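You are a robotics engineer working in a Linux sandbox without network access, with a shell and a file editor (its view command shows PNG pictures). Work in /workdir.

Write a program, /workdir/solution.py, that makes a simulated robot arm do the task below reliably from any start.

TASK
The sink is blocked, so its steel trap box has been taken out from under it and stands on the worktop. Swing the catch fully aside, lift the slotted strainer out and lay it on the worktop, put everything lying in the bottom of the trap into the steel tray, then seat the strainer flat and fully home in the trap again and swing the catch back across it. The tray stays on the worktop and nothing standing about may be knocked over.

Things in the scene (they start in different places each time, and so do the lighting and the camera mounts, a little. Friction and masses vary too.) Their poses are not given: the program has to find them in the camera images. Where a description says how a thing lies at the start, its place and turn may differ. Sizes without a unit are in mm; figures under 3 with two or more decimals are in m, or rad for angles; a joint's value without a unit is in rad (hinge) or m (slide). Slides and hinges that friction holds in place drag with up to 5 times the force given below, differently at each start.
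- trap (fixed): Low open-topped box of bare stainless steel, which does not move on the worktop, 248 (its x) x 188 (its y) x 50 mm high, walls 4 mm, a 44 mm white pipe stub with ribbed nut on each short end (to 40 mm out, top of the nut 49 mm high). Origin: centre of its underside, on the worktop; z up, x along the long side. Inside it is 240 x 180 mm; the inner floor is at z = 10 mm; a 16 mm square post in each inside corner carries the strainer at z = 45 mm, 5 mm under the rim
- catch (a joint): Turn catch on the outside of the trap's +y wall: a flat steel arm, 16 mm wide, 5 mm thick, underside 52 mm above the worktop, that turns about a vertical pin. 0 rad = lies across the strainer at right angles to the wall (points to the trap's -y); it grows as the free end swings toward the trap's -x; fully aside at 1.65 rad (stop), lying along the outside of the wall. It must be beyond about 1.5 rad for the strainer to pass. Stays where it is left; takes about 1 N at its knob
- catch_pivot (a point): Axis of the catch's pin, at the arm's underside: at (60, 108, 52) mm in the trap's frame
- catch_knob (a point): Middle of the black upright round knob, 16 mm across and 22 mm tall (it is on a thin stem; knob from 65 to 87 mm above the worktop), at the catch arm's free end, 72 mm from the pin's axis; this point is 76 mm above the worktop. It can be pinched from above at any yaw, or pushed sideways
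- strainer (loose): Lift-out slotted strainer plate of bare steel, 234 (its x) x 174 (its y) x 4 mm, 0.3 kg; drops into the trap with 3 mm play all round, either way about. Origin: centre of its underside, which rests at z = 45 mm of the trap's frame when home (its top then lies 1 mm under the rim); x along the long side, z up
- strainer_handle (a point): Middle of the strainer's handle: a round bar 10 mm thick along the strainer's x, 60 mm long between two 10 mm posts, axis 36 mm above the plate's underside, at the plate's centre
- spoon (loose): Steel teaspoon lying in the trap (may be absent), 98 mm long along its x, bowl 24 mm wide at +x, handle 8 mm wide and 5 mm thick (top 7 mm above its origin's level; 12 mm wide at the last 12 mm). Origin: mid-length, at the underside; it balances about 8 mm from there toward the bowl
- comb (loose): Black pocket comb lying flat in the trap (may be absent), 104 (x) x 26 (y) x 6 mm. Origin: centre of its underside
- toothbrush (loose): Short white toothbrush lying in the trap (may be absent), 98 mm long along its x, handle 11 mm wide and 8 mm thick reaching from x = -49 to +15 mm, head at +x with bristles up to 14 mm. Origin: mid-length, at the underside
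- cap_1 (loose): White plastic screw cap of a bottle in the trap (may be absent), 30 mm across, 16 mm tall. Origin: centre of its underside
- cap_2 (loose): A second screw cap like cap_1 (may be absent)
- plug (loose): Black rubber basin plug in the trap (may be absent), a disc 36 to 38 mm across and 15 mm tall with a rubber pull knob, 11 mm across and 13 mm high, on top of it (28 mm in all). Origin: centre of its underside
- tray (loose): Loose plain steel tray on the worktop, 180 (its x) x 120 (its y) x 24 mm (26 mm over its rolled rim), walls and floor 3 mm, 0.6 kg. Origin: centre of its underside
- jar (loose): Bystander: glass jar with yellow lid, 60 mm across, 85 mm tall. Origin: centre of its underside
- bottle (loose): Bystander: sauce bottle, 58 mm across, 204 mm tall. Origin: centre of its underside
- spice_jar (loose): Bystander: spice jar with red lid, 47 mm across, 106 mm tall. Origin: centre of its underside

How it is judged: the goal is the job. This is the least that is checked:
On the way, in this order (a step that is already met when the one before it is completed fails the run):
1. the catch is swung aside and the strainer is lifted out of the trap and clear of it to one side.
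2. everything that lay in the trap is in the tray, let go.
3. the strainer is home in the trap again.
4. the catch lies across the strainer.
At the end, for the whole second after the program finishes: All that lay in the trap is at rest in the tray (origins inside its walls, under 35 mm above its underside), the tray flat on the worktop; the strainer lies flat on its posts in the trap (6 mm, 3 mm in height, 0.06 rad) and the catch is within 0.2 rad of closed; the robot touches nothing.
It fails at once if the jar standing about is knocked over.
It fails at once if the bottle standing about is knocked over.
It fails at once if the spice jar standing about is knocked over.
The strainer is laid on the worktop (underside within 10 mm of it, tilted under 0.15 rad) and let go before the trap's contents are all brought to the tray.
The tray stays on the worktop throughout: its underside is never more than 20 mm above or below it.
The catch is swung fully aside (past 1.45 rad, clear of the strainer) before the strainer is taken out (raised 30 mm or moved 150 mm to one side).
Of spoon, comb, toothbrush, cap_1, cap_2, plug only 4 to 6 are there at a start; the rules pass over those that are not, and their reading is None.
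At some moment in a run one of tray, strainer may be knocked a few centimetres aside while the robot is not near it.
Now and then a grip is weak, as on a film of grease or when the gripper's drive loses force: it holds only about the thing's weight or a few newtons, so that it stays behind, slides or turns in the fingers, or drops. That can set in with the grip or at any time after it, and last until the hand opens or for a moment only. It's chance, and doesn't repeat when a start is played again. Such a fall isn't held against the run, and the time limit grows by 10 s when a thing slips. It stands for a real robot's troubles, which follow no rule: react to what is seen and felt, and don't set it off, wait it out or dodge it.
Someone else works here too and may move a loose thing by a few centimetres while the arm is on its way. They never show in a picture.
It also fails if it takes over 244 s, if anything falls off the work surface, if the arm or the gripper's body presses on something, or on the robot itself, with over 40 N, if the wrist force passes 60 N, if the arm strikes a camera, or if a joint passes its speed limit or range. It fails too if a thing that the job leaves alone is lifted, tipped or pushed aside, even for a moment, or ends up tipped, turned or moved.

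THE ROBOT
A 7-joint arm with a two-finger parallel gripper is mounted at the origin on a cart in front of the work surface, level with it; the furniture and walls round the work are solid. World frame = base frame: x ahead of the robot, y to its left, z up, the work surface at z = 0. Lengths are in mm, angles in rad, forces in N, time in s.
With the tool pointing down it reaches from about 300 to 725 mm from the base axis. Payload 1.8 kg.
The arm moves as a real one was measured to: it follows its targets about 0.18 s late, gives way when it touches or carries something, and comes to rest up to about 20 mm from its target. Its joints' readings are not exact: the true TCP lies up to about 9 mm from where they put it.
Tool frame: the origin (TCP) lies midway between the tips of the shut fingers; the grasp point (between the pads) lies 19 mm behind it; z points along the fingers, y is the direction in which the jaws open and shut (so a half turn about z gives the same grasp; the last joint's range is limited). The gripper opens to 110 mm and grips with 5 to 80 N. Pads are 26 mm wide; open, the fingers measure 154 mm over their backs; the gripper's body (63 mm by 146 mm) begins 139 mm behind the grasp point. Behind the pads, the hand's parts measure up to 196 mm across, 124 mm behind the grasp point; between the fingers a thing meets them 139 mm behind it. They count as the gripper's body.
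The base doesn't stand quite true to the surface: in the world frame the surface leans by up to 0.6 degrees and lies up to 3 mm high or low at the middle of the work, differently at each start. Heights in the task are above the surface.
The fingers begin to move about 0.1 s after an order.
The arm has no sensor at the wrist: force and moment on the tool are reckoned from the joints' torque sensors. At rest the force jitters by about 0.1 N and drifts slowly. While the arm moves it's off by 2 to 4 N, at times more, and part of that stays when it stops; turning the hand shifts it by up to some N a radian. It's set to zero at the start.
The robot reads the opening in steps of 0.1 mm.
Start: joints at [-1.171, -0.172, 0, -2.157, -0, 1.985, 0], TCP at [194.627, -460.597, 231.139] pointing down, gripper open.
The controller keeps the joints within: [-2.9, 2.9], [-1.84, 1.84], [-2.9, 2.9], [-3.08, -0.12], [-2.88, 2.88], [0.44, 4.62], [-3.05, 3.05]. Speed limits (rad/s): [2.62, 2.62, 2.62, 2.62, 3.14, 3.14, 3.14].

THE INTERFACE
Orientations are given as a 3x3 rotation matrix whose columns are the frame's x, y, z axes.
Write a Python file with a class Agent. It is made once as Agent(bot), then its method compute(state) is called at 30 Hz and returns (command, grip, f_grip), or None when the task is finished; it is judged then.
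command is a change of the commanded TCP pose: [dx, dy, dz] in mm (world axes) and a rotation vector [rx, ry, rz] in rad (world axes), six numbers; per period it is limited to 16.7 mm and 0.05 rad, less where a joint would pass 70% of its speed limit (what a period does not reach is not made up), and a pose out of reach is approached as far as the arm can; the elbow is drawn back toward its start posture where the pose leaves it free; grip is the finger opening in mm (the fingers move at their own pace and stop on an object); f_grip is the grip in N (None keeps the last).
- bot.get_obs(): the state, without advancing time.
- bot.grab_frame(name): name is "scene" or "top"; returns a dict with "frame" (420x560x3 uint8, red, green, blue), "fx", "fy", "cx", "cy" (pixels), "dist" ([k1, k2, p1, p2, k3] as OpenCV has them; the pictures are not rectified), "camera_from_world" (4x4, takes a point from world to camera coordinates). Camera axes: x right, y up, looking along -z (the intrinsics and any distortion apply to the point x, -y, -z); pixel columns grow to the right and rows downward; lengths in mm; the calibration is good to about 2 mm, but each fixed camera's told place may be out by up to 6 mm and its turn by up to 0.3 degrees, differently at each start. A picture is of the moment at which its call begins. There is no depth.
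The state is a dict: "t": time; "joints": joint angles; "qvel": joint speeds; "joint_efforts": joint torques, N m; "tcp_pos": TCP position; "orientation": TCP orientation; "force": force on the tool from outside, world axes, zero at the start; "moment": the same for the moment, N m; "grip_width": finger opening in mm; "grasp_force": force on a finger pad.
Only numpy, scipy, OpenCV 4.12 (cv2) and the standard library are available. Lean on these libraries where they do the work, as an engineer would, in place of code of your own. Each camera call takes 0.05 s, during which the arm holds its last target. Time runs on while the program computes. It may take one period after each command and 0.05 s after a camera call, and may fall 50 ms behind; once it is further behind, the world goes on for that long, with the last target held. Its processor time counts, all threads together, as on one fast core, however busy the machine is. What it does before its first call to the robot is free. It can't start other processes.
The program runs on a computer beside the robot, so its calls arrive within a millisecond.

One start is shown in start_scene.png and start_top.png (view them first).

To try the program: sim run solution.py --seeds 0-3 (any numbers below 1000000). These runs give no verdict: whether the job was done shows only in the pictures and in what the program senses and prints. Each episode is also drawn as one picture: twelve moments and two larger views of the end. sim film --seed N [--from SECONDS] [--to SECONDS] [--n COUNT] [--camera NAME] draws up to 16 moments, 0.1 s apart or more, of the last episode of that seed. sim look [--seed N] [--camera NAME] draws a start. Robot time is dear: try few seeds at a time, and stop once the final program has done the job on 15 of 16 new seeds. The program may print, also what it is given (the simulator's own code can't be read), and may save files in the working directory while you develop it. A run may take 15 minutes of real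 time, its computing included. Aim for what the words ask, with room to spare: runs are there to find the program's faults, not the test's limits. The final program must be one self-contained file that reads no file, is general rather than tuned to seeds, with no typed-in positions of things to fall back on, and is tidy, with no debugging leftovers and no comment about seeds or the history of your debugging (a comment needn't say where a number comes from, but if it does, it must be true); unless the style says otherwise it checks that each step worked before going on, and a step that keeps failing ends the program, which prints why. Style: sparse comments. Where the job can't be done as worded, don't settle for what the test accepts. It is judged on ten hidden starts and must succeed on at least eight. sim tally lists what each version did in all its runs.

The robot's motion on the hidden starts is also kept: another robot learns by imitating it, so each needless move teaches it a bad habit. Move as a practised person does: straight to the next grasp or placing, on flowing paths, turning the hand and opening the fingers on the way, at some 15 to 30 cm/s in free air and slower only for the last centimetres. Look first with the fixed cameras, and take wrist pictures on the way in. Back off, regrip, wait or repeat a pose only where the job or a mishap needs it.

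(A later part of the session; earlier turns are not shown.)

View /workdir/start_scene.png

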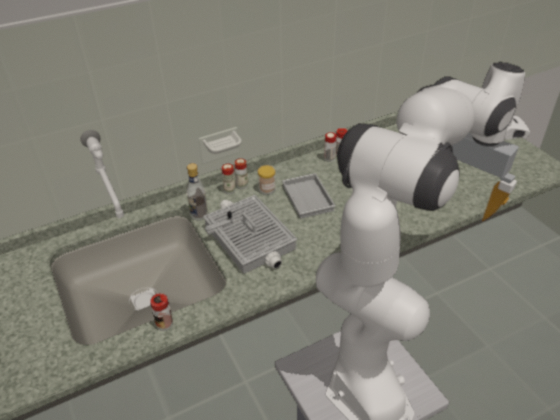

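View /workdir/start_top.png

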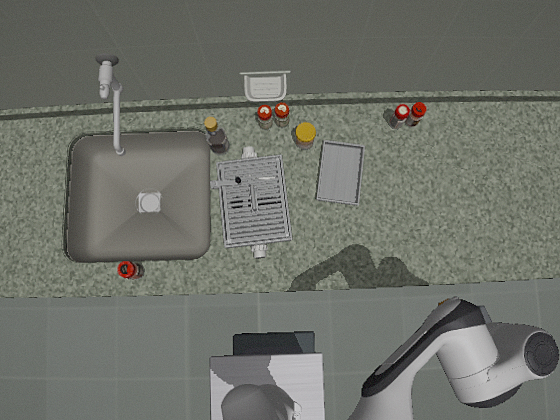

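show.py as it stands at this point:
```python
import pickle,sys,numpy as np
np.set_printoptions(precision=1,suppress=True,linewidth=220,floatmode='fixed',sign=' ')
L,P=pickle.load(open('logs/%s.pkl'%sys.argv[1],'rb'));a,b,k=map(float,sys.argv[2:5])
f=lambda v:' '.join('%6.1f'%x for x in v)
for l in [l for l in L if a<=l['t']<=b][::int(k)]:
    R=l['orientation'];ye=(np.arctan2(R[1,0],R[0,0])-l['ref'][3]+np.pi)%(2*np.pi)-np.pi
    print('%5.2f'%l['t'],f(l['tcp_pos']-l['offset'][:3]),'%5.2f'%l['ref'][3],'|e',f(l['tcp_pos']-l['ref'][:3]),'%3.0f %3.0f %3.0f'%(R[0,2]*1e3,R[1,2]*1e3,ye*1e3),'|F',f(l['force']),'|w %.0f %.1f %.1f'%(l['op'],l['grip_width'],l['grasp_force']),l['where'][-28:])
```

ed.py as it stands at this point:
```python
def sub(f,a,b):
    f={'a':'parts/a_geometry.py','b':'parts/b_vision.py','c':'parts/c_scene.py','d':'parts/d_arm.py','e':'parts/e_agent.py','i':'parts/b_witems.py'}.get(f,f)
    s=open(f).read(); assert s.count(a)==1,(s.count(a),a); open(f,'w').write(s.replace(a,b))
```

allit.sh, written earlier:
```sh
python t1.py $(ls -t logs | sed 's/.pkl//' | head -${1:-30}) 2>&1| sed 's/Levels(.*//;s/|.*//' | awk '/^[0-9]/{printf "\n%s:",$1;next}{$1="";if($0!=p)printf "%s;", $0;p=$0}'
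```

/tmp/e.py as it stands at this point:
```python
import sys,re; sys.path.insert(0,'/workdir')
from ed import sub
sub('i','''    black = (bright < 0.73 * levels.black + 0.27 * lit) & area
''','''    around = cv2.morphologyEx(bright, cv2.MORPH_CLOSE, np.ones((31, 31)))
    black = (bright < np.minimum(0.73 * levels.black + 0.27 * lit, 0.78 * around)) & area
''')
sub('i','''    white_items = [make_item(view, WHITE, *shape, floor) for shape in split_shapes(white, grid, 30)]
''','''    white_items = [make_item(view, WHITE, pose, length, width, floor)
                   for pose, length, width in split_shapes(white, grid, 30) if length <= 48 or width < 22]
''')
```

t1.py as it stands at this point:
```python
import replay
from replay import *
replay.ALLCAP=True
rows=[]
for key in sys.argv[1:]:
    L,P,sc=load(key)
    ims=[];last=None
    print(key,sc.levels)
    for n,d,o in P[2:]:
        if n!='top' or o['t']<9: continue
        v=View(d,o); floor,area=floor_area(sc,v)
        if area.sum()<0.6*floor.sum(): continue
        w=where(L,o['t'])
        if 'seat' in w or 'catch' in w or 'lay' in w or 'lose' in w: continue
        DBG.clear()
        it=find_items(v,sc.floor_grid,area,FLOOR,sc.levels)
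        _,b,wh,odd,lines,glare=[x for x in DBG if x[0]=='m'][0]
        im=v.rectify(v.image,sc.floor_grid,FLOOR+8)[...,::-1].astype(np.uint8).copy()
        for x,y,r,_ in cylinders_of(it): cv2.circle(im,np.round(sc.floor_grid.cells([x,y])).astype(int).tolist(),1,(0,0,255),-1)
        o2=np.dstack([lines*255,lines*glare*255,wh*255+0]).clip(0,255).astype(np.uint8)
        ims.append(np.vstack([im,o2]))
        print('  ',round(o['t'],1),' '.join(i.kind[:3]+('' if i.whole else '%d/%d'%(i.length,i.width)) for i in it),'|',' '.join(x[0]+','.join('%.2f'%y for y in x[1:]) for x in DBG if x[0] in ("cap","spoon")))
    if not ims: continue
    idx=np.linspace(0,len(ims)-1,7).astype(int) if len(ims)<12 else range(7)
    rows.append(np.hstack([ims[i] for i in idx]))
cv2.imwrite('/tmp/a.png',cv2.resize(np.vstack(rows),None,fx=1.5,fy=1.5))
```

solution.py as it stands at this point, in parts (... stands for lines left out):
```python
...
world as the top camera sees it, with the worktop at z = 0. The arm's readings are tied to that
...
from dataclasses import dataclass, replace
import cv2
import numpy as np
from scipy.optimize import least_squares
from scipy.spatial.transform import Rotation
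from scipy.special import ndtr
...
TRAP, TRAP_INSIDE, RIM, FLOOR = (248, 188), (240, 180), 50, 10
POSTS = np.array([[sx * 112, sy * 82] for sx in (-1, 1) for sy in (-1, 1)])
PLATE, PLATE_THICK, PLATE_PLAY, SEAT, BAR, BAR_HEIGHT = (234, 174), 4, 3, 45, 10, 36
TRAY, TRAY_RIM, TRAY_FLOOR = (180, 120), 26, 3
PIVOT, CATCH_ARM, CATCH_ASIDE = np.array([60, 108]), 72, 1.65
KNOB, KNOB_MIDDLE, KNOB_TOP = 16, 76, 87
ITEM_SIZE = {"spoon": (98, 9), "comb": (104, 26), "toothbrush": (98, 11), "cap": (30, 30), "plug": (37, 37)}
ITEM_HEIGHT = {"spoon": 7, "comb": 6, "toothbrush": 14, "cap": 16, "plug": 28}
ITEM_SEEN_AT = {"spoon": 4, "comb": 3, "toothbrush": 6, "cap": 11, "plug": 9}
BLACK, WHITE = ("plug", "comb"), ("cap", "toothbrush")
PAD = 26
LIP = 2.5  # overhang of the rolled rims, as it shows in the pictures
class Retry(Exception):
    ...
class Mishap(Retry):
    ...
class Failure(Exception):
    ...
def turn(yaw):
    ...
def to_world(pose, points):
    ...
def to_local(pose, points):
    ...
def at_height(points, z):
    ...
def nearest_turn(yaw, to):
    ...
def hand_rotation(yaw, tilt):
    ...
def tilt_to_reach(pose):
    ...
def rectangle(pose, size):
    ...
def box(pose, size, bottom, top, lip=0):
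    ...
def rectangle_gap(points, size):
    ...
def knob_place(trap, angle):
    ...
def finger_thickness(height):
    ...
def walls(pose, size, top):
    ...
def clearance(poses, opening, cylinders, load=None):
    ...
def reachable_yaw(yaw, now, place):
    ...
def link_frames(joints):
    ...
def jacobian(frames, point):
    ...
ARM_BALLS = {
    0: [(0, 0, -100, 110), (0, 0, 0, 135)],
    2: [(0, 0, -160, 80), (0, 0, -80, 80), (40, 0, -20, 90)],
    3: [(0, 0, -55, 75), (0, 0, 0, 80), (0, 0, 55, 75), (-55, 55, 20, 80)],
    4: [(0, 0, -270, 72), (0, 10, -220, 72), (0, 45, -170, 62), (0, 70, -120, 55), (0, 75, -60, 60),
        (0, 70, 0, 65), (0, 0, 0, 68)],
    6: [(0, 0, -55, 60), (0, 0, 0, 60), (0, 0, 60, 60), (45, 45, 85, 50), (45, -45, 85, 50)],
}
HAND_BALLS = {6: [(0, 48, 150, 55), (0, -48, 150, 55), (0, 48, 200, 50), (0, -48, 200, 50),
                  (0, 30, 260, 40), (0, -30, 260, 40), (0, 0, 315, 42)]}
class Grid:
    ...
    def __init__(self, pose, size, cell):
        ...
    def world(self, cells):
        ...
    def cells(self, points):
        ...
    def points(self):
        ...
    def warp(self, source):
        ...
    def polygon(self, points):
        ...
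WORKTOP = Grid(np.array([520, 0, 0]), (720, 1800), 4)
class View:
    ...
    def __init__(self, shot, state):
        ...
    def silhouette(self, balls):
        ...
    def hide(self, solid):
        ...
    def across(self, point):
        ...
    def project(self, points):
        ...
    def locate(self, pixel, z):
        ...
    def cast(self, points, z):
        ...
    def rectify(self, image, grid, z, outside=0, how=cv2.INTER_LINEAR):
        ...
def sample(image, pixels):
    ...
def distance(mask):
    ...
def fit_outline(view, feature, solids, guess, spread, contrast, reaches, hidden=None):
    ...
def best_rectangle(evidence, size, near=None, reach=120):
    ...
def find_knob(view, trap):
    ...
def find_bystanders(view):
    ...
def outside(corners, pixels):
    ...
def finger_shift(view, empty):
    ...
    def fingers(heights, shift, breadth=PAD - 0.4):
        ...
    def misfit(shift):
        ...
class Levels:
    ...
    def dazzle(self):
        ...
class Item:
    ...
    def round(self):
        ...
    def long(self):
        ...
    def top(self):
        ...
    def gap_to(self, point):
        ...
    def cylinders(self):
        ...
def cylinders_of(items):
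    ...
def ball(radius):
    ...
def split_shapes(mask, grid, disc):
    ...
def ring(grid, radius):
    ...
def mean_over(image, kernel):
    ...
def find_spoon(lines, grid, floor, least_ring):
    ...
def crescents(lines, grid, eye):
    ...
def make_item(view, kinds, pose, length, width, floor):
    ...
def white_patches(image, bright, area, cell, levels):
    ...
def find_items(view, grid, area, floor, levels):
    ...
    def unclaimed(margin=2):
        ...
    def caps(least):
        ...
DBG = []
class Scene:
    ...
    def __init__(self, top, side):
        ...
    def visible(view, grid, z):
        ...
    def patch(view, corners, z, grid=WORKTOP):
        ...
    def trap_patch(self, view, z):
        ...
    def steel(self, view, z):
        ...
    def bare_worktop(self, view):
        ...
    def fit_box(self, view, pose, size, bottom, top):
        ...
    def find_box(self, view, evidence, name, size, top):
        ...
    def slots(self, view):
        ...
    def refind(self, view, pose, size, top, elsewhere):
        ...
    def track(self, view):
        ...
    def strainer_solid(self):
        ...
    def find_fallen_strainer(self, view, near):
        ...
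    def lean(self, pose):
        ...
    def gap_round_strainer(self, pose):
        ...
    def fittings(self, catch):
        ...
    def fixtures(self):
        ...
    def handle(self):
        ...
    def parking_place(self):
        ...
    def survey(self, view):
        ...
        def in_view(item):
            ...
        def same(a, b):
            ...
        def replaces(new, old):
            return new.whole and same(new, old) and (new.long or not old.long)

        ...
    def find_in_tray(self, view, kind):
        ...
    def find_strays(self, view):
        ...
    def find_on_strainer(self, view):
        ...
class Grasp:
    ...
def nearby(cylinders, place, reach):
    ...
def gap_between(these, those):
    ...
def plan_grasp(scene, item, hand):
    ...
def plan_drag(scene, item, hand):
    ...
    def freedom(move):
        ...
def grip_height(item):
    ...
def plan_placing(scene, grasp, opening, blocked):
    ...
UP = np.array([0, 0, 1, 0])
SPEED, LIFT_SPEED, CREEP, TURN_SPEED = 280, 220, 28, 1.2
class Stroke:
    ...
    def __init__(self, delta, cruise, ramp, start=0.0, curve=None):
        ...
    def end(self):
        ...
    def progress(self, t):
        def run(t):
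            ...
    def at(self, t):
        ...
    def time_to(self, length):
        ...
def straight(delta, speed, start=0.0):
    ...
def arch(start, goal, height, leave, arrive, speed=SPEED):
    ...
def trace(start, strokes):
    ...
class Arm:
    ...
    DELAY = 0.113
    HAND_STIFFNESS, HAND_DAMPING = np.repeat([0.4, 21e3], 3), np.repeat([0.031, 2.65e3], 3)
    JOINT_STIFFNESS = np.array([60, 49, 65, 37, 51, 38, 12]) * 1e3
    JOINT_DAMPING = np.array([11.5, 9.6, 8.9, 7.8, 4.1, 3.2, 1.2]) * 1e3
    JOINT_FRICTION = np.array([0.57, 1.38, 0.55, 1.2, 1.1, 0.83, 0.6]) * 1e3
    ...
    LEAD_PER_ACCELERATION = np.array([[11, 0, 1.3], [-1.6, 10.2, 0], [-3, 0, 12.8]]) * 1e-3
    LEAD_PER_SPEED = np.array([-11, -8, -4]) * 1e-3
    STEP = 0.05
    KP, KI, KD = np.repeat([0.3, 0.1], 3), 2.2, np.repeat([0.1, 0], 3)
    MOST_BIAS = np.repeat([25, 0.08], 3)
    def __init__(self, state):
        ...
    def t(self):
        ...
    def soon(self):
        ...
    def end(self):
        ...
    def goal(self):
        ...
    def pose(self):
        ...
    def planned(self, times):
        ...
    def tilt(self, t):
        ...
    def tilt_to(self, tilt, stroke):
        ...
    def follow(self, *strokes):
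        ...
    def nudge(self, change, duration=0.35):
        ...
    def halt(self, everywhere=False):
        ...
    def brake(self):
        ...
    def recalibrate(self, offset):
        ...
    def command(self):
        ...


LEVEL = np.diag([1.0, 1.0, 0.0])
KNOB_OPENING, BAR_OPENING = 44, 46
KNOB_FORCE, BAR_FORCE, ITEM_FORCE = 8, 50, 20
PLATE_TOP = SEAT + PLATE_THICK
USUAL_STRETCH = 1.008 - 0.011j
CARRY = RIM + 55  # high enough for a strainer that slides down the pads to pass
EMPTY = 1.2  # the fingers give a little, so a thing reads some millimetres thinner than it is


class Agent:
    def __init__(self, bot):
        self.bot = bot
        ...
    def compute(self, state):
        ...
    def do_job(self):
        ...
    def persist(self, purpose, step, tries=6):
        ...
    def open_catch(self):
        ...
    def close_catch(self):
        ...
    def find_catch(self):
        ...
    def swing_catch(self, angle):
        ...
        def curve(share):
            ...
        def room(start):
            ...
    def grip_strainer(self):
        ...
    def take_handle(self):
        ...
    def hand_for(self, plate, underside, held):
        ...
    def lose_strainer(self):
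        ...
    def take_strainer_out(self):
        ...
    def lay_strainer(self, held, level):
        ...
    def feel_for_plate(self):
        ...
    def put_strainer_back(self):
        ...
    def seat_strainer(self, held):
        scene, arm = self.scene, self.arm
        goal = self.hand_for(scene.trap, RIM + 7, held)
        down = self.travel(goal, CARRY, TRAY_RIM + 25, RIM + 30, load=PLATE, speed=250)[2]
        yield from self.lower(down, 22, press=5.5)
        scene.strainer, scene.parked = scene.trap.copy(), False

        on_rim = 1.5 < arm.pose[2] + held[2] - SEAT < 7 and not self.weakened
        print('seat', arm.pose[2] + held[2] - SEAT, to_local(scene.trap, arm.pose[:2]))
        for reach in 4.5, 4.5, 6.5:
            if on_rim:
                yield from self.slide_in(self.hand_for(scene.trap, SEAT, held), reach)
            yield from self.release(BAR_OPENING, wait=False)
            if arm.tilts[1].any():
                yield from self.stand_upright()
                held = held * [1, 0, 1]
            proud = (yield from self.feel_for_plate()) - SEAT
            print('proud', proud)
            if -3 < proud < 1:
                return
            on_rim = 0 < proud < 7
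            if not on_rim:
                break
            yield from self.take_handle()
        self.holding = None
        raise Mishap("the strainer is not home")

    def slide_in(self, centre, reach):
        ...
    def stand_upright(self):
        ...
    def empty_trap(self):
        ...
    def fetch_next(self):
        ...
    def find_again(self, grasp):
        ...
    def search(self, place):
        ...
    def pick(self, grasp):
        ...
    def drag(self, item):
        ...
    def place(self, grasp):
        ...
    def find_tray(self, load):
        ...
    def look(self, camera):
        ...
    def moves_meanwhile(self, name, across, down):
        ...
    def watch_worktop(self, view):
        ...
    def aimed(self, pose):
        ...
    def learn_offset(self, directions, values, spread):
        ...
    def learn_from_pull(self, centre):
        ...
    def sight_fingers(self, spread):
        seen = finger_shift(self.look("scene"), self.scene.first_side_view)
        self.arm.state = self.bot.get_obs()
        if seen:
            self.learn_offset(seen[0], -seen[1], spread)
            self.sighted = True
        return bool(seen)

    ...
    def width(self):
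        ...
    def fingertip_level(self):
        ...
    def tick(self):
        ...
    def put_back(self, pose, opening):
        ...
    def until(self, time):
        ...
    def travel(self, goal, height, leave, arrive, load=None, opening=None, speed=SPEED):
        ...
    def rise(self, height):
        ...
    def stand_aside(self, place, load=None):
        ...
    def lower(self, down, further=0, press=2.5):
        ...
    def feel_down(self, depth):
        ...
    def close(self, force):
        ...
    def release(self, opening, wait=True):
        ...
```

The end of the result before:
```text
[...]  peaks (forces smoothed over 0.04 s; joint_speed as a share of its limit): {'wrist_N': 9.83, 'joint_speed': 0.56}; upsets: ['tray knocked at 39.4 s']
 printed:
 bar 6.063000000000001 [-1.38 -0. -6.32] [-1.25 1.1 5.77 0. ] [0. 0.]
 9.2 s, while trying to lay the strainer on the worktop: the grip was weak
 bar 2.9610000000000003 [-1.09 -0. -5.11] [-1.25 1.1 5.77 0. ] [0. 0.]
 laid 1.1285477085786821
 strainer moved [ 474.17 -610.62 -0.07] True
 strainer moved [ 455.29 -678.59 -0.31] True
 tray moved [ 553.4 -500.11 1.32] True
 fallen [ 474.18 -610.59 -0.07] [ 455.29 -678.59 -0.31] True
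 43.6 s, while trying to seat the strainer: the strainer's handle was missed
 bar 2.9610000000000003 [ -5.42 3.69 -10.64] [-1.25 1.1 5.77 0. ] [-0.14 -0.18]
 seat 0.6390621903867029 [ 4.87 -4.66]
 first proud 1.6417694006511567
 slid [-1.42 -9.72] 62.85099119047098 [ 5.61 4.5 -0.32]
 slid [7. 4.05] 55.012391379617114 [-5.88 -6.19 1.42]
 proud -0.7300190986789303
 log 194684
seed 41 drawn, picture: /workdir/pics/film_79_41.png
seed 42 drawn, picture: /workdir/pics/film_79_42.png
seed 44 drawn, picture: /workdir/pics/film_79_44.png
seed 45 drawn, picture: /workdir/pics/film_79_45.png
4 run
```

```bash
cd /workdir && python3 show.py 193759 40.3 46 4 | cut -c1-150; echo; python3 show.py 194684 51.5 60.5 5; echo; python3 show.py 193873 14.6 15.5 2; python3 show.py 193873 43.3 44.6 2;
```

```text
40.31  591.7  -65.9   52.9  0.19 |e    1.7    4.2    7.8   0   4   2 |F   -2.3    2.6    1.6 |w 0 5.8 19.6 at_strainer/_f/slide_in/tick
40.44  588.7  -66.6   51.8  0.19 |e   -0.2    5.0    6.7  -3   3   2 |F   -3.4    4.5    1.5 |w 0 6.2 16.8 at_strainer/_f/slide_in/tick
40.58  587.6  -66.8   51.3  0.19 |e   -0.3    6.3    6.2  -5   5   3 |F   -2.3    4.8    1.9 |w 0 6.2 16.7 at_strainer/_f/slide_in/tick
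40.71  587.0  -67.0   50.9  0.19 |e   -0.5    6.8    5.7  -6   6   2 |F   -3.3    5.8    1.6 |w 0 6.2 16.7 at_strainer/_f/slide_in/tick
40.84  586.6  -67.1   50.5  0.19 |e   -0.0   -0.0   -0.0  -6   5   3 |F   -3.4    6.3    2.2 |w 0 3.0 50.0 at_strainer/_f/slide_in/tick
40.98  586.7  -66.4   50.6  0.19 |e    0.1    0.6    0.1  -6   3   5 |F   -3.8   -2.2    1.3 |w 0 2.8 50.0 at_strainer/_f/slide_in/tick
41.11  587.7  -66.3   50.6  0.19 |e    0.6    0.2    3.4  -2   1   6 |F   -3.6   -1.0    1.0 |w 0 2.8 50.0 at_strainer/_f/slide_in/tick
41.24  588.2  -65.7   50.6  0.19 |e   -0.2   -0.5    5.5  -1   0   5 |F   -2.2   -1.9    0.3 |w 0 2.8 50.0 at_strainer/_f/slide_in/tick
41.38  588.3  -64.5   50.7  0.19 |e   -1.3   -0.6    5.5  -1  -0   4 |F   -2.5   -2.8    0.8 |w 0 2.8 50.0 at_strainer/_f/slide_in/tick
41.51  588.7  -62.9   50.7  0.19 |e   -2.3   -0.3    5.5  -1  -1   3 |F   -2.8   -1.9   -0.6 |w 0 2.8 50.0 at_strainer/_f/slide_in/tick
41.64  590.2  -61.4   50.7  0.19 |e   -2.0   -0.2    5.5  -0  -1   3 |F   -3.1   -1.6   -0.3 |w 0 2.8 50.0 at_strainer/_f/slide_in/tick
41.77  591.9  -60.2   50.7  0.19 |e   -1.6   -0.4    5.5   1  -1   3 |F   -5.0   -3.0    1.8 |w 0 2.8 50.0 at_strainer/_f/slide_in/tick
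41.91  592.0  -60.1   50.7  0.19 |e   -2.8   -1.6    5.5  -0  -2   3 |F   -6.0   -4.1    1.2 |w 0 2.8 50.0 at_strainer/_f/slide_in/tick
42.04  591.9  -59.7   50.7  0.19 |e   -4.2   -2.6    5.5  -5  -2   0 |F   -6.8   -5.3    0.9 |w 0 2.8 50.0 at_strainer/_f/slide_in/tick
42.17  591.9  -59.4   50.7  0.19 |e   -5.5   -3.6    5.5  -8  -2  -0 |F   -9.0   -6.2    2.4 |w 0 2.8 50.0 at_strainer/_f/slide_in/tick
42.31  591.9  -59.3   50.6  0.19 |e   -6.7   -4.8    5.5  -9  -3  -2 |F  -10.3   -7.2    3.0 |w 0 2.8 50.0 at_strainer/_f/slide_in/tick
42.44  592.0  -59.2   50.7  0.19 |e   -8.0   -6.0    5.5 -11  -3  -3 |F  -11.8   -7.8    3.3 |w 0 2.8 50.0 at_strainer/_f/slide_in/tick
42.58  592.0  -59.0   50.7  0.19 |e   -9.2   -7.3    5.5 -14  -4  -4 |F  -13.7   -8.8    5.7 |w 0 3.0 50.0 at_strainer/_f/slide_in/tick
42.71  592.1  -59.0   50.7  0.19 |e  -10.5   -8.6    5.5 -18  -4  -5 |F  -15.4  -10.1    6.6 |w 0 3.0 50.0 at_strainer/_f/slide_in/tick
42.84  592.1  -58.9   50.6  0.19 |e  -11.7   -9.8    5.5 -21  -5  -5 |F  -16.6  -11.6    7.2 |w 0 3.0 50.0 at_strainer/_f/slide_in/tick
42.98  592.2  -58.8   50.6  0.19 |e  -12.6  -10.7    5.5 -23  -6  -6 |F  -18.4  -12.8    7.5 |w 0 3.0 50.0 at_strainer/_f/slide_in/tick
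43.11  592.2  -58.7   50.7  0.19 |e    0.0    0.0    0.0 -23  -6  -5 |F  -19.3  -13.6    8.0 |w 46 3.0 50.0 e/feel_down/lower/until/tick
43.24  593.0  -58.4   50.9  0.19 |e    0.8    0.3    0.3 -21  -5  -5 |F   -4.6   -1.6   -0.3 |w 46 17.2 0.0 e/feel_down/lower/until/tick
43.38  596.8  -56.6   52.5  0.19 |e    4.6    2.1    1.8   3   4   3 |F   -2.3   -1.2    0.2 |w 46 43.9 0.0 e/feel_down/lower/until/tick
43.51  591.1  -59.8   52.2  0.19 |e   -1.1   -1.1    2.4   7   3   1 |F   -4.2   -1.7   -0.0 |w 46 45.8 0.0 r_plate/feel_down/lower/tick
43.64  590.7  -58.7   51.0  0.19 |e   -1.6    0.1    4.4   5   3   3 |F   -2.8   -0.8    0.6 |w 46 46.0 0.0 r_plate/feel_down/lower/tick
43.77  590.2  -58.5   48.7  0.19 |e   -2.0    0.3    5.8   2   3   3 |F   -4.1   -0.7    3.7 |w 46 46.0 1.6 r_plate/feel_down/lower/tick
43.91  590.6  -58.5   48.3  0.19 |e   -1.6    0.2   -0.1   3   3   3 |F   -5.7   -0.7    4.6 |w 44 46.0 2.2 swing_catch/lower/until/tick
44.04  591.3  -58.8   49.4  0.19 |e   -0.9   -0.0    1.0   3   3   3 |F   -4.9   -1.0    0.3 |w 44 44.6 0.6 swing_catch/lower/until/tick
44.17  593.0  -59.0   57.7  0.19 |e    0.8   -0.2    4.1   0   3   3 |F   -2.4   -0.3   -3.0 |w 44 44.0 0.0 swing_catch/lower/until/tick
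44.31  593.8  -58.7   80.0  0.19 |e    1.5    0.0    3.2   0   2   4 |F   -3.2   -0.8   -0.8 |w 44 44.0 0.0 swing_catch/lower/until/tick
44.44  591.9  -53.5  104.1  0.18 |e    0.7    1.3    1.1   6   1  -2 |F   -2.9   -3.2    1.5 |w 44 44.0 0.0 swing_catch/lower/until/tick
44.58  585.3  -32.3  115.0  0.14 |e   -0.2    1.8    3.1   9   0  -8 |F   -3.1   -1.4    1.8 |w 44 44.0 0.0 swing_catch/lower/until/tick
44.71  575.2    1.0  115.9  0.07 |e   -1.0    0.5    3.9   3  -1  -7 |F   -3.0   -1.2    0.3 |w 44 44.0 0.0 swing_catch/lower/until/tick
44.84  566.9   32.1  111.4 -0.00 |e   -0.6   -0.0    0.6   0  -1  -1 |F   -3.6    0.9    2.8 |w 44 44.0 0.0 swing_catch/lower/until/tick
44.98  563.0   47.2   94.0 -0.03 |e   -0.5    0.4   -0.8   4   2   3 |F   -2.4    0.1    0.9 |w 44 44.0 0.0 catch/swing_catch/lower/tick
45.11  560.7   48.5   73.6 -0.03 |e   -2.4    0.3    2.4  -5   2   4 |F   -1.8   -0.3   -0.6 |w 44 44.0 0.0 catch/swing_catch/lower/tick
45.24  561.6   48.8   63.7 -0.03 |e   -1.6    0.7   -0.3  -8   3   4 |F   -2.6   -0.5   -1.0 |w 0 44.0 0.0 lose_catch/swing_catch/close
45.38  562.2   48.9   62.7 -0.03 |e   -1.0    0.7   -1.3  -5   3   3 |F   -3.0   -1.1    0.8 |w 0 18.0 0.8 lose_catch/swing_catch/close
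45.51  562.1   48.4   62.6 -0.03 |e   -1.1    0.2   -1.4  -5   1   2 |F   -3.9   -1.0    1.8 |w 0 13.5 8.0 close_catch/swing_catch/tick
45.64  562.1   48.3   62.7 -0.03 |e   -1.0    0.2   -1.3  -4   1   2 |F   -4.0   -0.6    0.5 |w 0 13.5 8.0 close_catch/swing_catch/tick
45.77  562.2   48.0   62.7 -0.02 |e   -1.1    0.9   -1.3  -4   1   0 |F   -3.9    2.4    0.7 |w 0 13.5 8.0 close_catch/swing_catch/tick
45.91  562.3   46.3   62.7  0.06 |e   -2.0    5.0   -1.3  -4   1   5 |F   -2.9    3.4    0.1 |w 0 13.5 8.0 close_catch/swing_catch/tick

51.52  550.6  -12.1   57.2  0.12 |e    1.1   -0.7    0.9 196 -123  24 |F   -3.7    2.7   -0.3 |w 46 28.9 0.0 ner/stand_upright/until/tick
51.69  552.2  -12.8   58.7  0.12 |e    2.7   -1.4    2.5 200 -121  23 |F   -3.5    1.7   -1.4 |w 46 45.5 0.0 ner/stand_upright/until/tick
51.86  549.9  -11.2   60.6  0.12 |e    0.4    0.2    3.3 187 -111  18 |F   -3.5    3.4   -1.4 |w 46 46.0 0.0 ner/stand_upright/until/tick
52.02  543.3  -12.8   68.6  0.12 |e   -6.3   -1.4    8.9  89 -66   0 |F   -4.3    1.8    0.5 |w 46 46.0 0.0 e/feel_down/lower/until/tick
52.19  552.3  -12.9   72.9  0.12 |e    2.7   -1.5   12.6  11  -6  -3 |F   -1.4    2.2    1.3 |w 46 46.0 0.0 e/feel_down/lower/until/tick
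52.36  553.2  -14.3   64.7  0.12 |e    3.7   -2.8    6.6 -14  16  -3 |F   -2.7    0.0   -1.4 |w 46 46.0 0.0 r_plate/feel_down/lower/tick
52.52  552.8  -10.9   63.3  0.12 |e    3.3    0.6    9.9 -15  15   2 |F   -2.0    2.0    1.7 |w 46 46.0 0.0 r_plate/feel_down/lower/tick
52.69  551.7   -9.7   58.7  0.12 |e    2.1    1.7    9.9  -9  12   4 |F   -2.6    2.1    0.7 |w 46 46.0 0.0 r_plate/feel_down/lower/tick
52.86  550.4  -10.5   55.0  0.12 |e    0.8    0.9   10.9  -6   7   2 |F   -2.7    2.9    0.9 |w 46 46.0 0.0 r_plate/feel_down/lower/tick
53.02  550.9  -10.2   50.8  0.12 |e    1.3    1.2   11.4  -2   5   2 |F   -3.7    1.8    6.9 |w 46 46.0 3.2 r_plate/feel_down/lower/tick
53.19  551.0  -10.3   50.3  0.12 |e    1.5    1.2   -0.3  -1   3   2 |F   -5.4    2.2    8.9 |w 46 46.0 4.2 er/_f/take_handle/until/tick
53.36  551.9  -10.8   54.2  0.12 |e    2.4    0.6    3.5   4   1   2 |F   -2.4    2.9   -1.5 |w 46 46.0 0.0 er/_f/take_handle/until/tick
53.58  550.7  -12.2   56.5  0.12 |e    1.2   -0.8    4.3   1  -1   0 |F   -3.5    1.9   -0.8 |w 0 41.2 0.0 trainer/_f/take_handle/close
53.74  551.1  -12.3   57.5  0.12 |e    1.5   -0.9    5.3  -1  -2  -0 |F   -3.2    2.0   -1.0 |w 0 3.2 50.1 trainer/_f/take_handle/close
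53.91  551.1  -12.4   57.4  0.12 |e    1.5   -1.0    5.3  -1  -3   0 |F   -3.4    1.8    0.7 |w 0 2.8 50.0 at_strainer/_f/slide_in/tick
54.08  551.0  -12.4   57.4  0.12 |e    1.6   -0.9    5.7  -1  -3  -0 |F   -3.3    1.7    1.7 |w 0 2.8 50.0 at_strainer/_f/slide_in/tick
54.24  550.4  -12.7   57.4  0.12 |e    2.6   -0.2    7.8  -1  -1  -3 |F   -1.7    2.6    1.2 |w 0 2.8 50.0 at_strainer/_f/slide_in/tick
54.41  547.6  -14.5   57.4  0.12 |e    1.8   -0.9    8.0  -2  -1  -2 |F   -1.4    3.0    1.2 |w 0 2.8 50.0 at_strainer/_f/slide_in/tick
54.58  545.5  -15.5   57.5  0.12 |e    1.7   -0.6    8.0  -1  -2  -2 |F   -0.4    2.8    0.9 |w 0 2.8 50.0 at_strainer/_f/slide_in/tick
54.74  545.2  -15.6   57.4  0.12 |e    3.4    0.4    8.0   5   1  -0 |F    1.4    3.5   -1.9 |w 0 2.8 50.0 at_strainer/_f/slide_in/tick
54.91  545.0  -15.8   57.7  0.12 |e    5.2    1.5    8.3   8   0   0 |F    3.6    4.8   -1.8 |w 0 2.8 50.0 at_strainer/_f/slide_in/tick
55.08  544.6  -16.2   58.9  0.12 |e    6.8    2.2    9.5   9   0   1 |F    3.4    5.5   -2.3 |w 0 2.8 50.0 at_strainer/_f/slide_in/tick
55.24  544.2  -17.3   60.4  0.12 |e    8.4    2.4   11.0  14   2   1 |F    4.7    5.2   -1.5 |w 0 2.8 50.0 at_strainer/_f/slide_in/tick
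55.41  543.7  -18.1   62.2  0.12 |e    9.4    2.5   12.8  17   0   1 |F    6.3    4.4   -0.8 |w 0 2.8 50.0 at_strainer/_f/slide_in/tick
55.58  543.4  -18.4   63.1  0.12 |e   -0.1   -0.2    0.3  18  -0   0 |F    6.1    4.8   -0.3 |w 0 2.8 50.0 at_strainer/_f/slide_in/tick
55.74  544.0  -18.0   63.1  0.12 |e    0.5    0.1    1.3   9  -0   1 |F   -1.7    2.1   -1.5 |w 0 3.0 50.0 at_strainer/_f/slide_in/tick
55.91  547.4  -17.3   57.5  0.12 |e    3.3   -0.5    7.4  -0   1   2 |F   -1.2    1.2   -0.8 |w 0 2.8 50.0 at_strainer/_f/slide_in/tick
56.08  547.6  -16.0   57.4  0.12 |e    2.5   -1.3    8.0  -1   1   2 |F   -2.8    0.2    1.8 |w 0 2.8 50.0 at_strainer/_f/slide_in/tick
56.24  547.7  -13.4   57.4  0.12 |e    1.7   -0.9    7.9  -1   0   1 |F   -2.3    1.7    1.0 |w 0 2.8 50.0 at_strainer/_f/slide_in/tick
56.41  547.7  -11.0   57.4  0.12 |e    0.7   -0.6    7.9  -1   0   1 |F   -2.3    0.9   -0.5 |w 0 2.8 50.0 at_strainer/_f/slide_in/tick
56.58  547.7   -8.7   57.3  0.12 |e   -0.2   -0.5    7.9  -1   0   1 |F   -1.7    1.3   -2.6 |w 0 2.8 50.0 at_strainer/_f/slide_in/tick
56.74  546.8   -5.6   55.0  0.12 |e   -2.1    0.5    5.6  -5   0   2 |F   -2.8    2.4   -2.9 |w 0 2.8 50.0 at_strainer/_f/slide_in/tick
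56.91  548.0   -4.5   55.0  0.12 |e   -1.8   -0.5    5.6  -4   0   3 |F   -3.3    1.5   -2.3 |w 0 2.8 50.0 at_strainer/_f/slide_in/tick
57.08  548.6   -4.0   55.0  0.12 |e   -2.2   -2.2    5.6  -4  -0  -0 |F   -3.8   -0.6   -1.5 |w 0 2.8 50.0 at_strainer/_f/slide_in/tick
57.24  550.1   -3.7   55.0  0.12 |e   -1.6   -4.0    5.6  -3  -1  -3 |F   -5.0   -3.4    1.1 |w 0 2.8 50.0 at_strainer/_f/slide_in/tick
57.41  550.2   -3.6   55.0  0.12 |e   -2.5   -6.0    5.6  -4  -2  -5 |F   -5.0   -4.9    0.4 |w 0 3.0 50.0 at_strainer/_f/slide_in/tick
57.58  550.2   -3.6   55.0  0.12 |e   -3.1   -7.4    5.6  -5  -3  -5 |F   -6.0   -5.7    1.2 |w 0 3.0 50.0 at_strainer/_f/slide_in/tick
57.74  550.2   -3.5   55.0  0.12 |e    0.0    0.0    0.0  -5  -3  -5 |F   -5.8   -6.5    1.6 |w 46 3.0 50.0 e/feel_down/lower/until/tick
57.91  550.7   -4.4   56.1  0.12 |e    0.5   -0.9    1.0  -3  -4  -2 |F   -3.2    2.2    1.1 |w 46 37.5 0.0 e/feel_down/lower/until/tick
58.08  551.5   -4.3   57.8  0.12 |e    1.4   -0.8    3.1  -0  -3  -2 |F   -3.5    1.5    0.0 |w 46 45.7 0.0 r_plate/feel_down/lower/tick
58.24  550.4   -4.4   56.8  0.12 |e    0.3   -0.9    5.8  -2  -3  -2 |F   -2.9    1.5    0.1 |w 46 46.0 0.0 r_plate/feel_down/lower/tick
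58.41  550.7   -4.3   53.5  0.12 |e    0.5   -0.8    7.2  -2  -2  -2 |F   -1.2    2.4    0.4 |w 46 46.0 0.0 r_plate/feel_down/lower/tick
58.58  550.3   -4.3   48.9  0.12 |e    0.1   -0.8    7.3  -2  -2  -2 |F   -2.9    2.1    1.6 |w 46 46.0 1.2 r_plate/feel_down/lower/tick
58.74  550.5   -4.3   48.2  0.12 |e    0.4   -0.8   -0.1  -1  -2  -2 |F   -4.3    1.4    6.0 |w 44 46.0 2.9 swing_catch/lower/until/tick
58.91  551.0   -4.6   50.8  0.12 |e    0.9   -1.1    2.4   2  -2  -2 |F   -3.2    1.3   -1.1 |w 44 44.3 0.0 swing_catch/lower/until/tick
59.08  550.1   -4.4   69.2  0.12 |e   -0.0   -0.8    6.1  -5  -1  -2 |F   -2.8    2.1   -1.2 |w 44 44.0 0.0 swing_catch/lower/until/tick
59.24  551.4   -1.4  100.2  0.12 |e    1.7    0.4    2.6   3   0   1 |F   -0.8    0.6    0.2 |w 44 44.0 0.0 swing_catch/lower/until/tick
59.41  543.0   21.7  115.3  0.07 |e    0.0    1.0    3.4   9  -1   2 |F   -2.3    0.1    1.1 |w 44 44.0 0.0 swing_catch/lower/until/tick
59.58  530.1   63.6  115.7 -0.03 |e   -0.0   -0.1    3.7   5  -1   3 |F   -1.8    1.9    0.8 |w 44 44.0 0.0 swing_catch/lower/until/tick
59.74  520.1   96.4  105.5 -0.10 |e   -0.1   -0.5   -0.6   3   0   8 |F   -2.8    2.9    1.4 |w 44 44.0 0.0 swing_catch/lower/until/tick
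59.91  516.1  104.5   79.1 -0.12 |e   -2.1    0.6    1.9  -2   3   6 |F   -3.9    2.8   -1.6 |w 44 44.0 0.0 catch/swing_catch/lower/tick
60.08  516.4  105.0   63.9 -0.12 |e   -1.8    1.0   -0.1 -10   5   3 |F   -2.5    1.7    0.1 |w 0 44.0 0.0 lose_catch/swing_catch/close
60.24  516.3  104.1   62.6 -0.12 |e   -1.9    0.2   -1.4  -9   4   0 |F   -2.1    2.1   -0.0 |w 0 13.5 7.9 lose_catch/swing_catch/close
60.41  516.3  104.2   62.6 -0.12 |e   -1.8    0.3   -1.4  -7   3  -1 |F   -2.6    0.4    0.7 |w 0 13.5 8.0 close_catch/swing_catch/tick

14.60  585.2   22.5   62.2 -1.37 |e   -1.3   -1.0   -1.9   4   0   6 |F   -0.8   -0.5    2.9 |w 57 57.0 0.0 t/fetch_next/pick/lower/tick
14.67  586.8   24.5   51.3 -1.37 |e   -0.1   -1.0   -0.2   4  -0   5 |F   -0.3   -1.8    0.8 |w 57 57.0 0.0 t/fetch_next/pick/lower/tick
14.73  587.2   25.2   38.4 -1.37 |e    0.2   -0.6    1.2   2   0   4 |F   -0.1   -2.1    0.8 |w 57 57.0 0.0 t/fetch_next/pick/lower/tick
14.80  586.8   25.6   26.1 -1.37 |e   -0.2   -0.3    1.5  -2   2   4 |F    0.4   -2.0   -0.5 |w 57 57.0 0.0 t/fetch_next/pick/lower/tick
14.87  586.0   25.9   17.1 -1.37 |e   -1.0    0.0    0.4  -6   2   4 |F    0.1   -2.2   -0.3 |w 57 57.0 0.0 t/fetch_next/pick/lower/tick
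14.98  585.7   25.9   11.0 -1.37 |e   -1.3    0.1   -2.6  -8   3   4 |F   -1.5   -1.1    0.1 |w 0 57.0 0.0 ersist/fetch_next/pick/close
15.05  586.3   25.8   11.3 -1.37 |e   -0.7    0.0   -2.2  -7   3   3 |F   -0.9   -0.4    0.5 |w 0 57.0 0.0 ersist/fetch_next/pick/close
15.12  587.1   25.8   11.9 -1.37 |e    0.1   -0.0   -1.6  -4   3   3 |F   -0.9   -0.6    0.4 |w 0 52.2 0.0 ersist/fetch_next/pick/close
15.18  587.9   25.9   12.0 -1.37 |e    0.8    0.0   -1.5  -1   3   3 |F   -1.4   -0.6    2.1 |w 0 33.0 20.8 ersist/fetch_next/pick/close
15.25  587.8   25.9   12.0 -1.37 |e    0.8    0.0   -1.5  -1   3   3 |F   -0.4   -0.4    0.7 |w 0 33.0 20.0 e/moves_meanwhile/until/tick
15.32  587.8   25.9   12.0 -1.37 |e    0.8    0.0   -1.5  -1   3   2 |F   -0.4   -0.6    0.6 |w 0 33.0 20.0 e/moves_meanwhile/until/tick
15.38  587.9   25.9   12.1 -1.37 |e    0.8    0.0    8.4  -1   3   2 |F   -0.7   -1.0   -0.2 |w 57 33.0 8.0 /until/tick/put_back/release
15.45  588.1   25.8   12.6 -1.37 |e    1.1   -0.0    2.9  -0   3   2 |F   -0.5   -1.4   -0.3 |w 57 35.2 1.0 /put_back/release/until/tick
43.32  478.4 -514.7    8.7 -0.07 |e    0.5    0.8   -0.9  -1   5  -6 |F   -0.8   -1.1    3.8 |w 46 46.0 2.4 ack/grip_strainer/lower/tick
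43.38  478.6 -515.0    9.3 -0.07 |e    0.7    0.5    0.0  -0   5  -6 |F   -1.4   -1.9    2.9 |w 46 46.0 1.2 ainer/take_handle/until/tick
43.45  478.7 -515.0    8.9 -0.07 |e    0.8    0.5   -0.5   0   4  -6 |F   -0.8   -1.8    5.4 |w 46 46.0 2.2 ainer/take_handle/until/tick
43.52  478.9 -515.2    8.7 -0.07 |e    0.9    0.4   -0.6   1   3  -6 |F   -1.4   -1.6    4.8 |w 46 46.0 2.2 ainer/take_handle/until/tick
43.58  479.3 -515.6   10.1 -0.07 |e    1.3   -0.1    0.7   2   2  -5 |F   -0.7   -4.0    2.1 |w 46 46.0 0.3 ainer/take_handle/until/tick
43.70  479.5 -515.8   10.8 -0.07 |e    1.5   -0.3    0.7   3   1  -4 |F    0.2   -4.0    0.7 |w 0 46.0 0.0 p_strainer/take_handle/close
43.77  479.3 -515.6   10.6 -0.07 |e    1.4   -0.1   -0.0   3   1  -4 |F   -0.1   -3.8   -0.2 |w 0 46.0 0.0 p_strainer/take_handle/close
43.83  479.4 -515.6   10.6 -0.07 |e    1.4   -0.0   -0.2   3   1  -3 |F   -0.1   -3.4    0.1 |w 0 41.2 0.0 p_strainer/take_handle/close
43.90  479.5 -515.4   10.6 -0.07 |e    1.6    0.1   -0.2   3   1  -3 |F   -0.4   -3.6    0.5 |w 0 20.0 0.0 p_strainer/take_handle/close
43.97  479.6 -515.3   10.6 -0.07 |e    1.7    0.2   -0.2   2   1  -3 |F   -0.9   -3.9    0.9 |w 0 5.2 31.6 p_strainer/take_handle/close
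44.03  479.7 -515.2   10.6 -0.07 |e    1.8    0.3   -0.2   2   1  -2 |F   -1.0   -3.4    0.5 |w 0 3.0 50.0 p_strainer/take_handle/close
44.10  479.7 -515.3   10.6 -0.07 |e    1.7    0.3   -0.2   2   1  -2 |F   -0.7   -3.3    0.6 |w 0 2.8 50.0 at_strainer/lower/until/tick
44.17  479.7 -515.3   10.6 -0.07 |e    1.7    0.3    3.4   2   1  -2 |F   -0.8   -3.3    0.6 |w 0 5.2 24.6 ck/put_back/lower/until/tick
44.23  479.7 -515.3   10.6 -0.07 |e    1.7    0.3    1.4   2   1  -2 |F   -0.4   -3.3    0.5 |w 0 5.5 23.2 ck/put_back/lower/until/tick
44.30  479.7 -515.3   10.8 -0.07 |e    1.7    0.2   -0.4   2   1  -2 |F   -0.3   -3.3   -1.5 |w 0 5.5 23.1 ck/put_back/lower/until/tick
44.37  479.7 -515.3   10.8 -0.07 |e    1.8    0.2   -2.3   2   0  -1 |F   -0.4   -3.3   -1.5 |w 0 5.5 23.1 ck/put_back/lower/until/tick
44.43  479.7 -515.3   10.8 -0.07 |e    1.5    0.2   -3.2   2   0  -1 |F   -0.4   -3.3   -1.3 |w 0 5.5 23.1 ck/put_back/lower/until/tick
44.50  479.7 -515.3   10.8 -0.07 |e    0.9    0.1   -2.2   1  -0   0 |F   -0.5   -3.2   -1.1 |w 0 5.5 23.1 til/tick/put_back/lower/tick
44.57  479.7 -515.3   10.7 -0.07 |e    0.3    0.0   -0.7   0  -1   1 |F   -0.3   -3.5   -0.7 |w 0 5.5 23.1 til/tick/put_back/lower/tick
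```

```bash
cd /workdir && sh allit.sh 40 > /tmp/before.txt; cat > /tmp/e.py <<'E'
import sys,re; sys.path.insert(0,'/workdir')
from ed import sub
sub('i','''    around = cv2.morphologyEx(bright, cv2.MORPH_CLOSE, np.ones((31, 31)))
    black = (bright < np.minimum(0.73 * levels.black + 0.27 * lit, 0.78 * around)) & area
''','''    # A deep shadow is dark too, but it is broad, and black things in it are darker still.
    around = cv2.morphologyEx(bright, cv2.MORPH_CLOSE, np.ones((33, 33)))
    darkest = cv2.erode(np.where(area, bright, lit), np.ones((45, 45)))
    span = lit - levels.black
    black = area & (bright < levels.black + 0.27 * span) & (bright < 0.8 * around) & (bright < darkest + 0.45 * span)
''')
sub('e','self.learn_offset(seen[0], -seen[1], spread)','self.learn_offset(seen[0], -seen[1] - SIGHTED_LOW * seen[0][:, 2], spread)')
sub('e','CARRY = RIM','SIGHTED_LOW = 2.2  # the outline fit puts the fingers this much too low\nCARRY = RIM')
sub('e','if -3 < proud < 1:','if -3 < proud < 0.8:')
E
python3 /tmp/e.py;  sh allit.sh 40 > /tmp/after.txt; diff /tmp/before.txt /tmp/after.txt;  python3 t1.py 190071 | cut -c1-90
```

View /tmp/a.png

```text
3c3
< 198421: com74/22 cap cap; com cap cap; com cap; cap;;
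---
> 198421: com74/22 cap cap; com cap cap; com cap; cap; plu33/13;;
6c6
< 192989: com cap cap; plu cap; com cap; plu plu com49/27;;
---
> 192989: com cap cap; plu cap; com cap; com84/24;;
16c16
< 190071: com83/22 spo cap too; com50/21 cap too cap; com spo cap too; com spo cap; com cap; cap;;
---
> 190071: com83/22 spo cap too; com69/21 cap too; com spo cap too; com spo cap; com cap; cap;;
190071 Levels(black=np.float32(72.203125), steel=array([201.6, 205.1, 206.2], dtype=float3
   22.3 com83/22 spo cap too | spoon0.98,1.40 cap1.00 cap0.26
   33.4 com69/21 cap too | spoon0.59,1.65 cap1.00 cap0.36
   34.3 com spo cap too | spoon0.98,2.11 cap1.00 cap0.12
   39.3 com spo cap | spoon0.99,2.10 cap1.00 cap0.27
   44.2 com spo cap | spoon0.99,2.11 cap1.00 cap0.12
   48.5 com cap | spoon0.62,0.84 cap1.00 cap0.12
   49.4 com cap | spoon0.63,0.84 cap1.00 cap0.28
   53.5 cap | spoon0.63,0.85 cap1.00 cap0.13
   54.5 cap | spoon0.63,0.84 cap1.00 cap0.26
   59.7  | cap0.08 cap0.08
   60.3  | cap0.08 cap0.08
   63.3  | cap0.08 cap0.08
```

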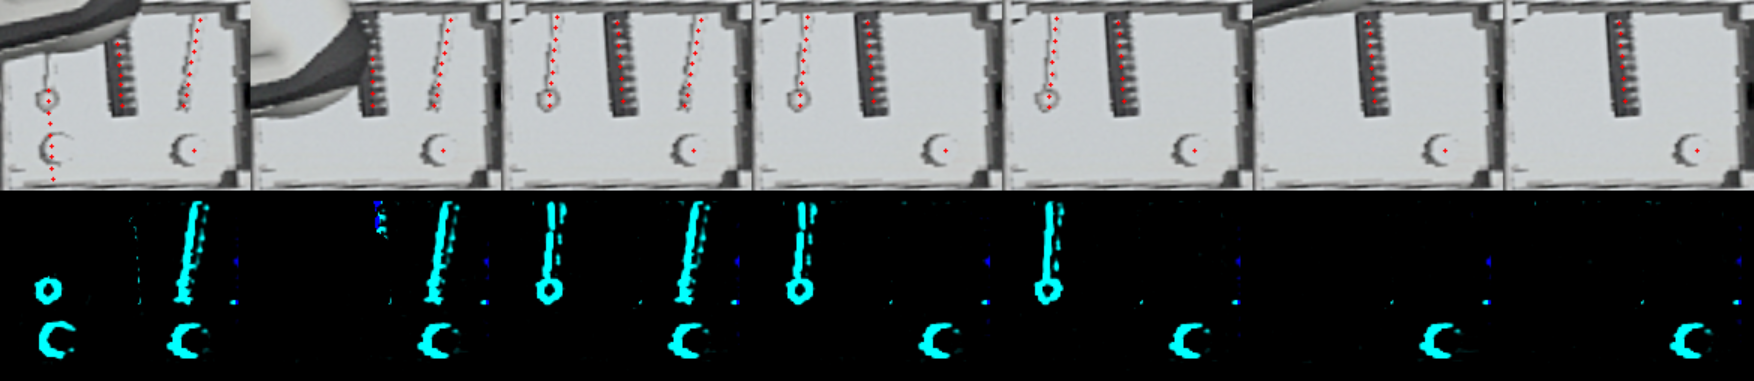

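```bash
cd /workdir && python3 - <<'E'
from ed import sub
sub('c','return new.whole and same(new, old) and (new.long or not old.long)','return new.whole and same(new, old) and (new.long or not old.long) and in_view(old)')
E
sed -i 's/idx=np.linspace(0,len(ims)-1,7).astype(int) if len(ims)<12 else range(7)/idx=np.linspace(0,len(ims)-1,7).astype(int) if len(ims)<8 else range(len(ims)-7,len(ims))/' t1.py; python3 t1.py 198421 | cut -c1-90
```

View /tmp/a.png

```text
198421 Levels(black=np.float32(75.49414), steel=array([181. , 182.7, 188.3], dtype=float32
   21.4 com74/22 cap cap | spoon0.62,1.02 cap1.00 cap0.15
   22.4 com cap cap | spoon0.64,0.99 cap1.00 cap0.11
   27.0 com cap | spoon0.66,0.82 cap1.00 cap0.10
   28.0 com cap | spoon0.64,0.84 cap1.00 cap0.13
   34.3 cap | spoon0.66,0.84 cap1.00 cap0.10
   35.3 cap | spoon0.66,0.86 cap1.00 cap0.09
   39.4 plu33/13 | cap0.16 cap0.16
   40.6  | cap0.08 cap0.08
   41.5  | cap0.12 cap0.12
   42.2  | cap0.11 cap0.11
   43.5  | cap0.09 cap0.09
   44.7  | cap0.09 cap0.09
```

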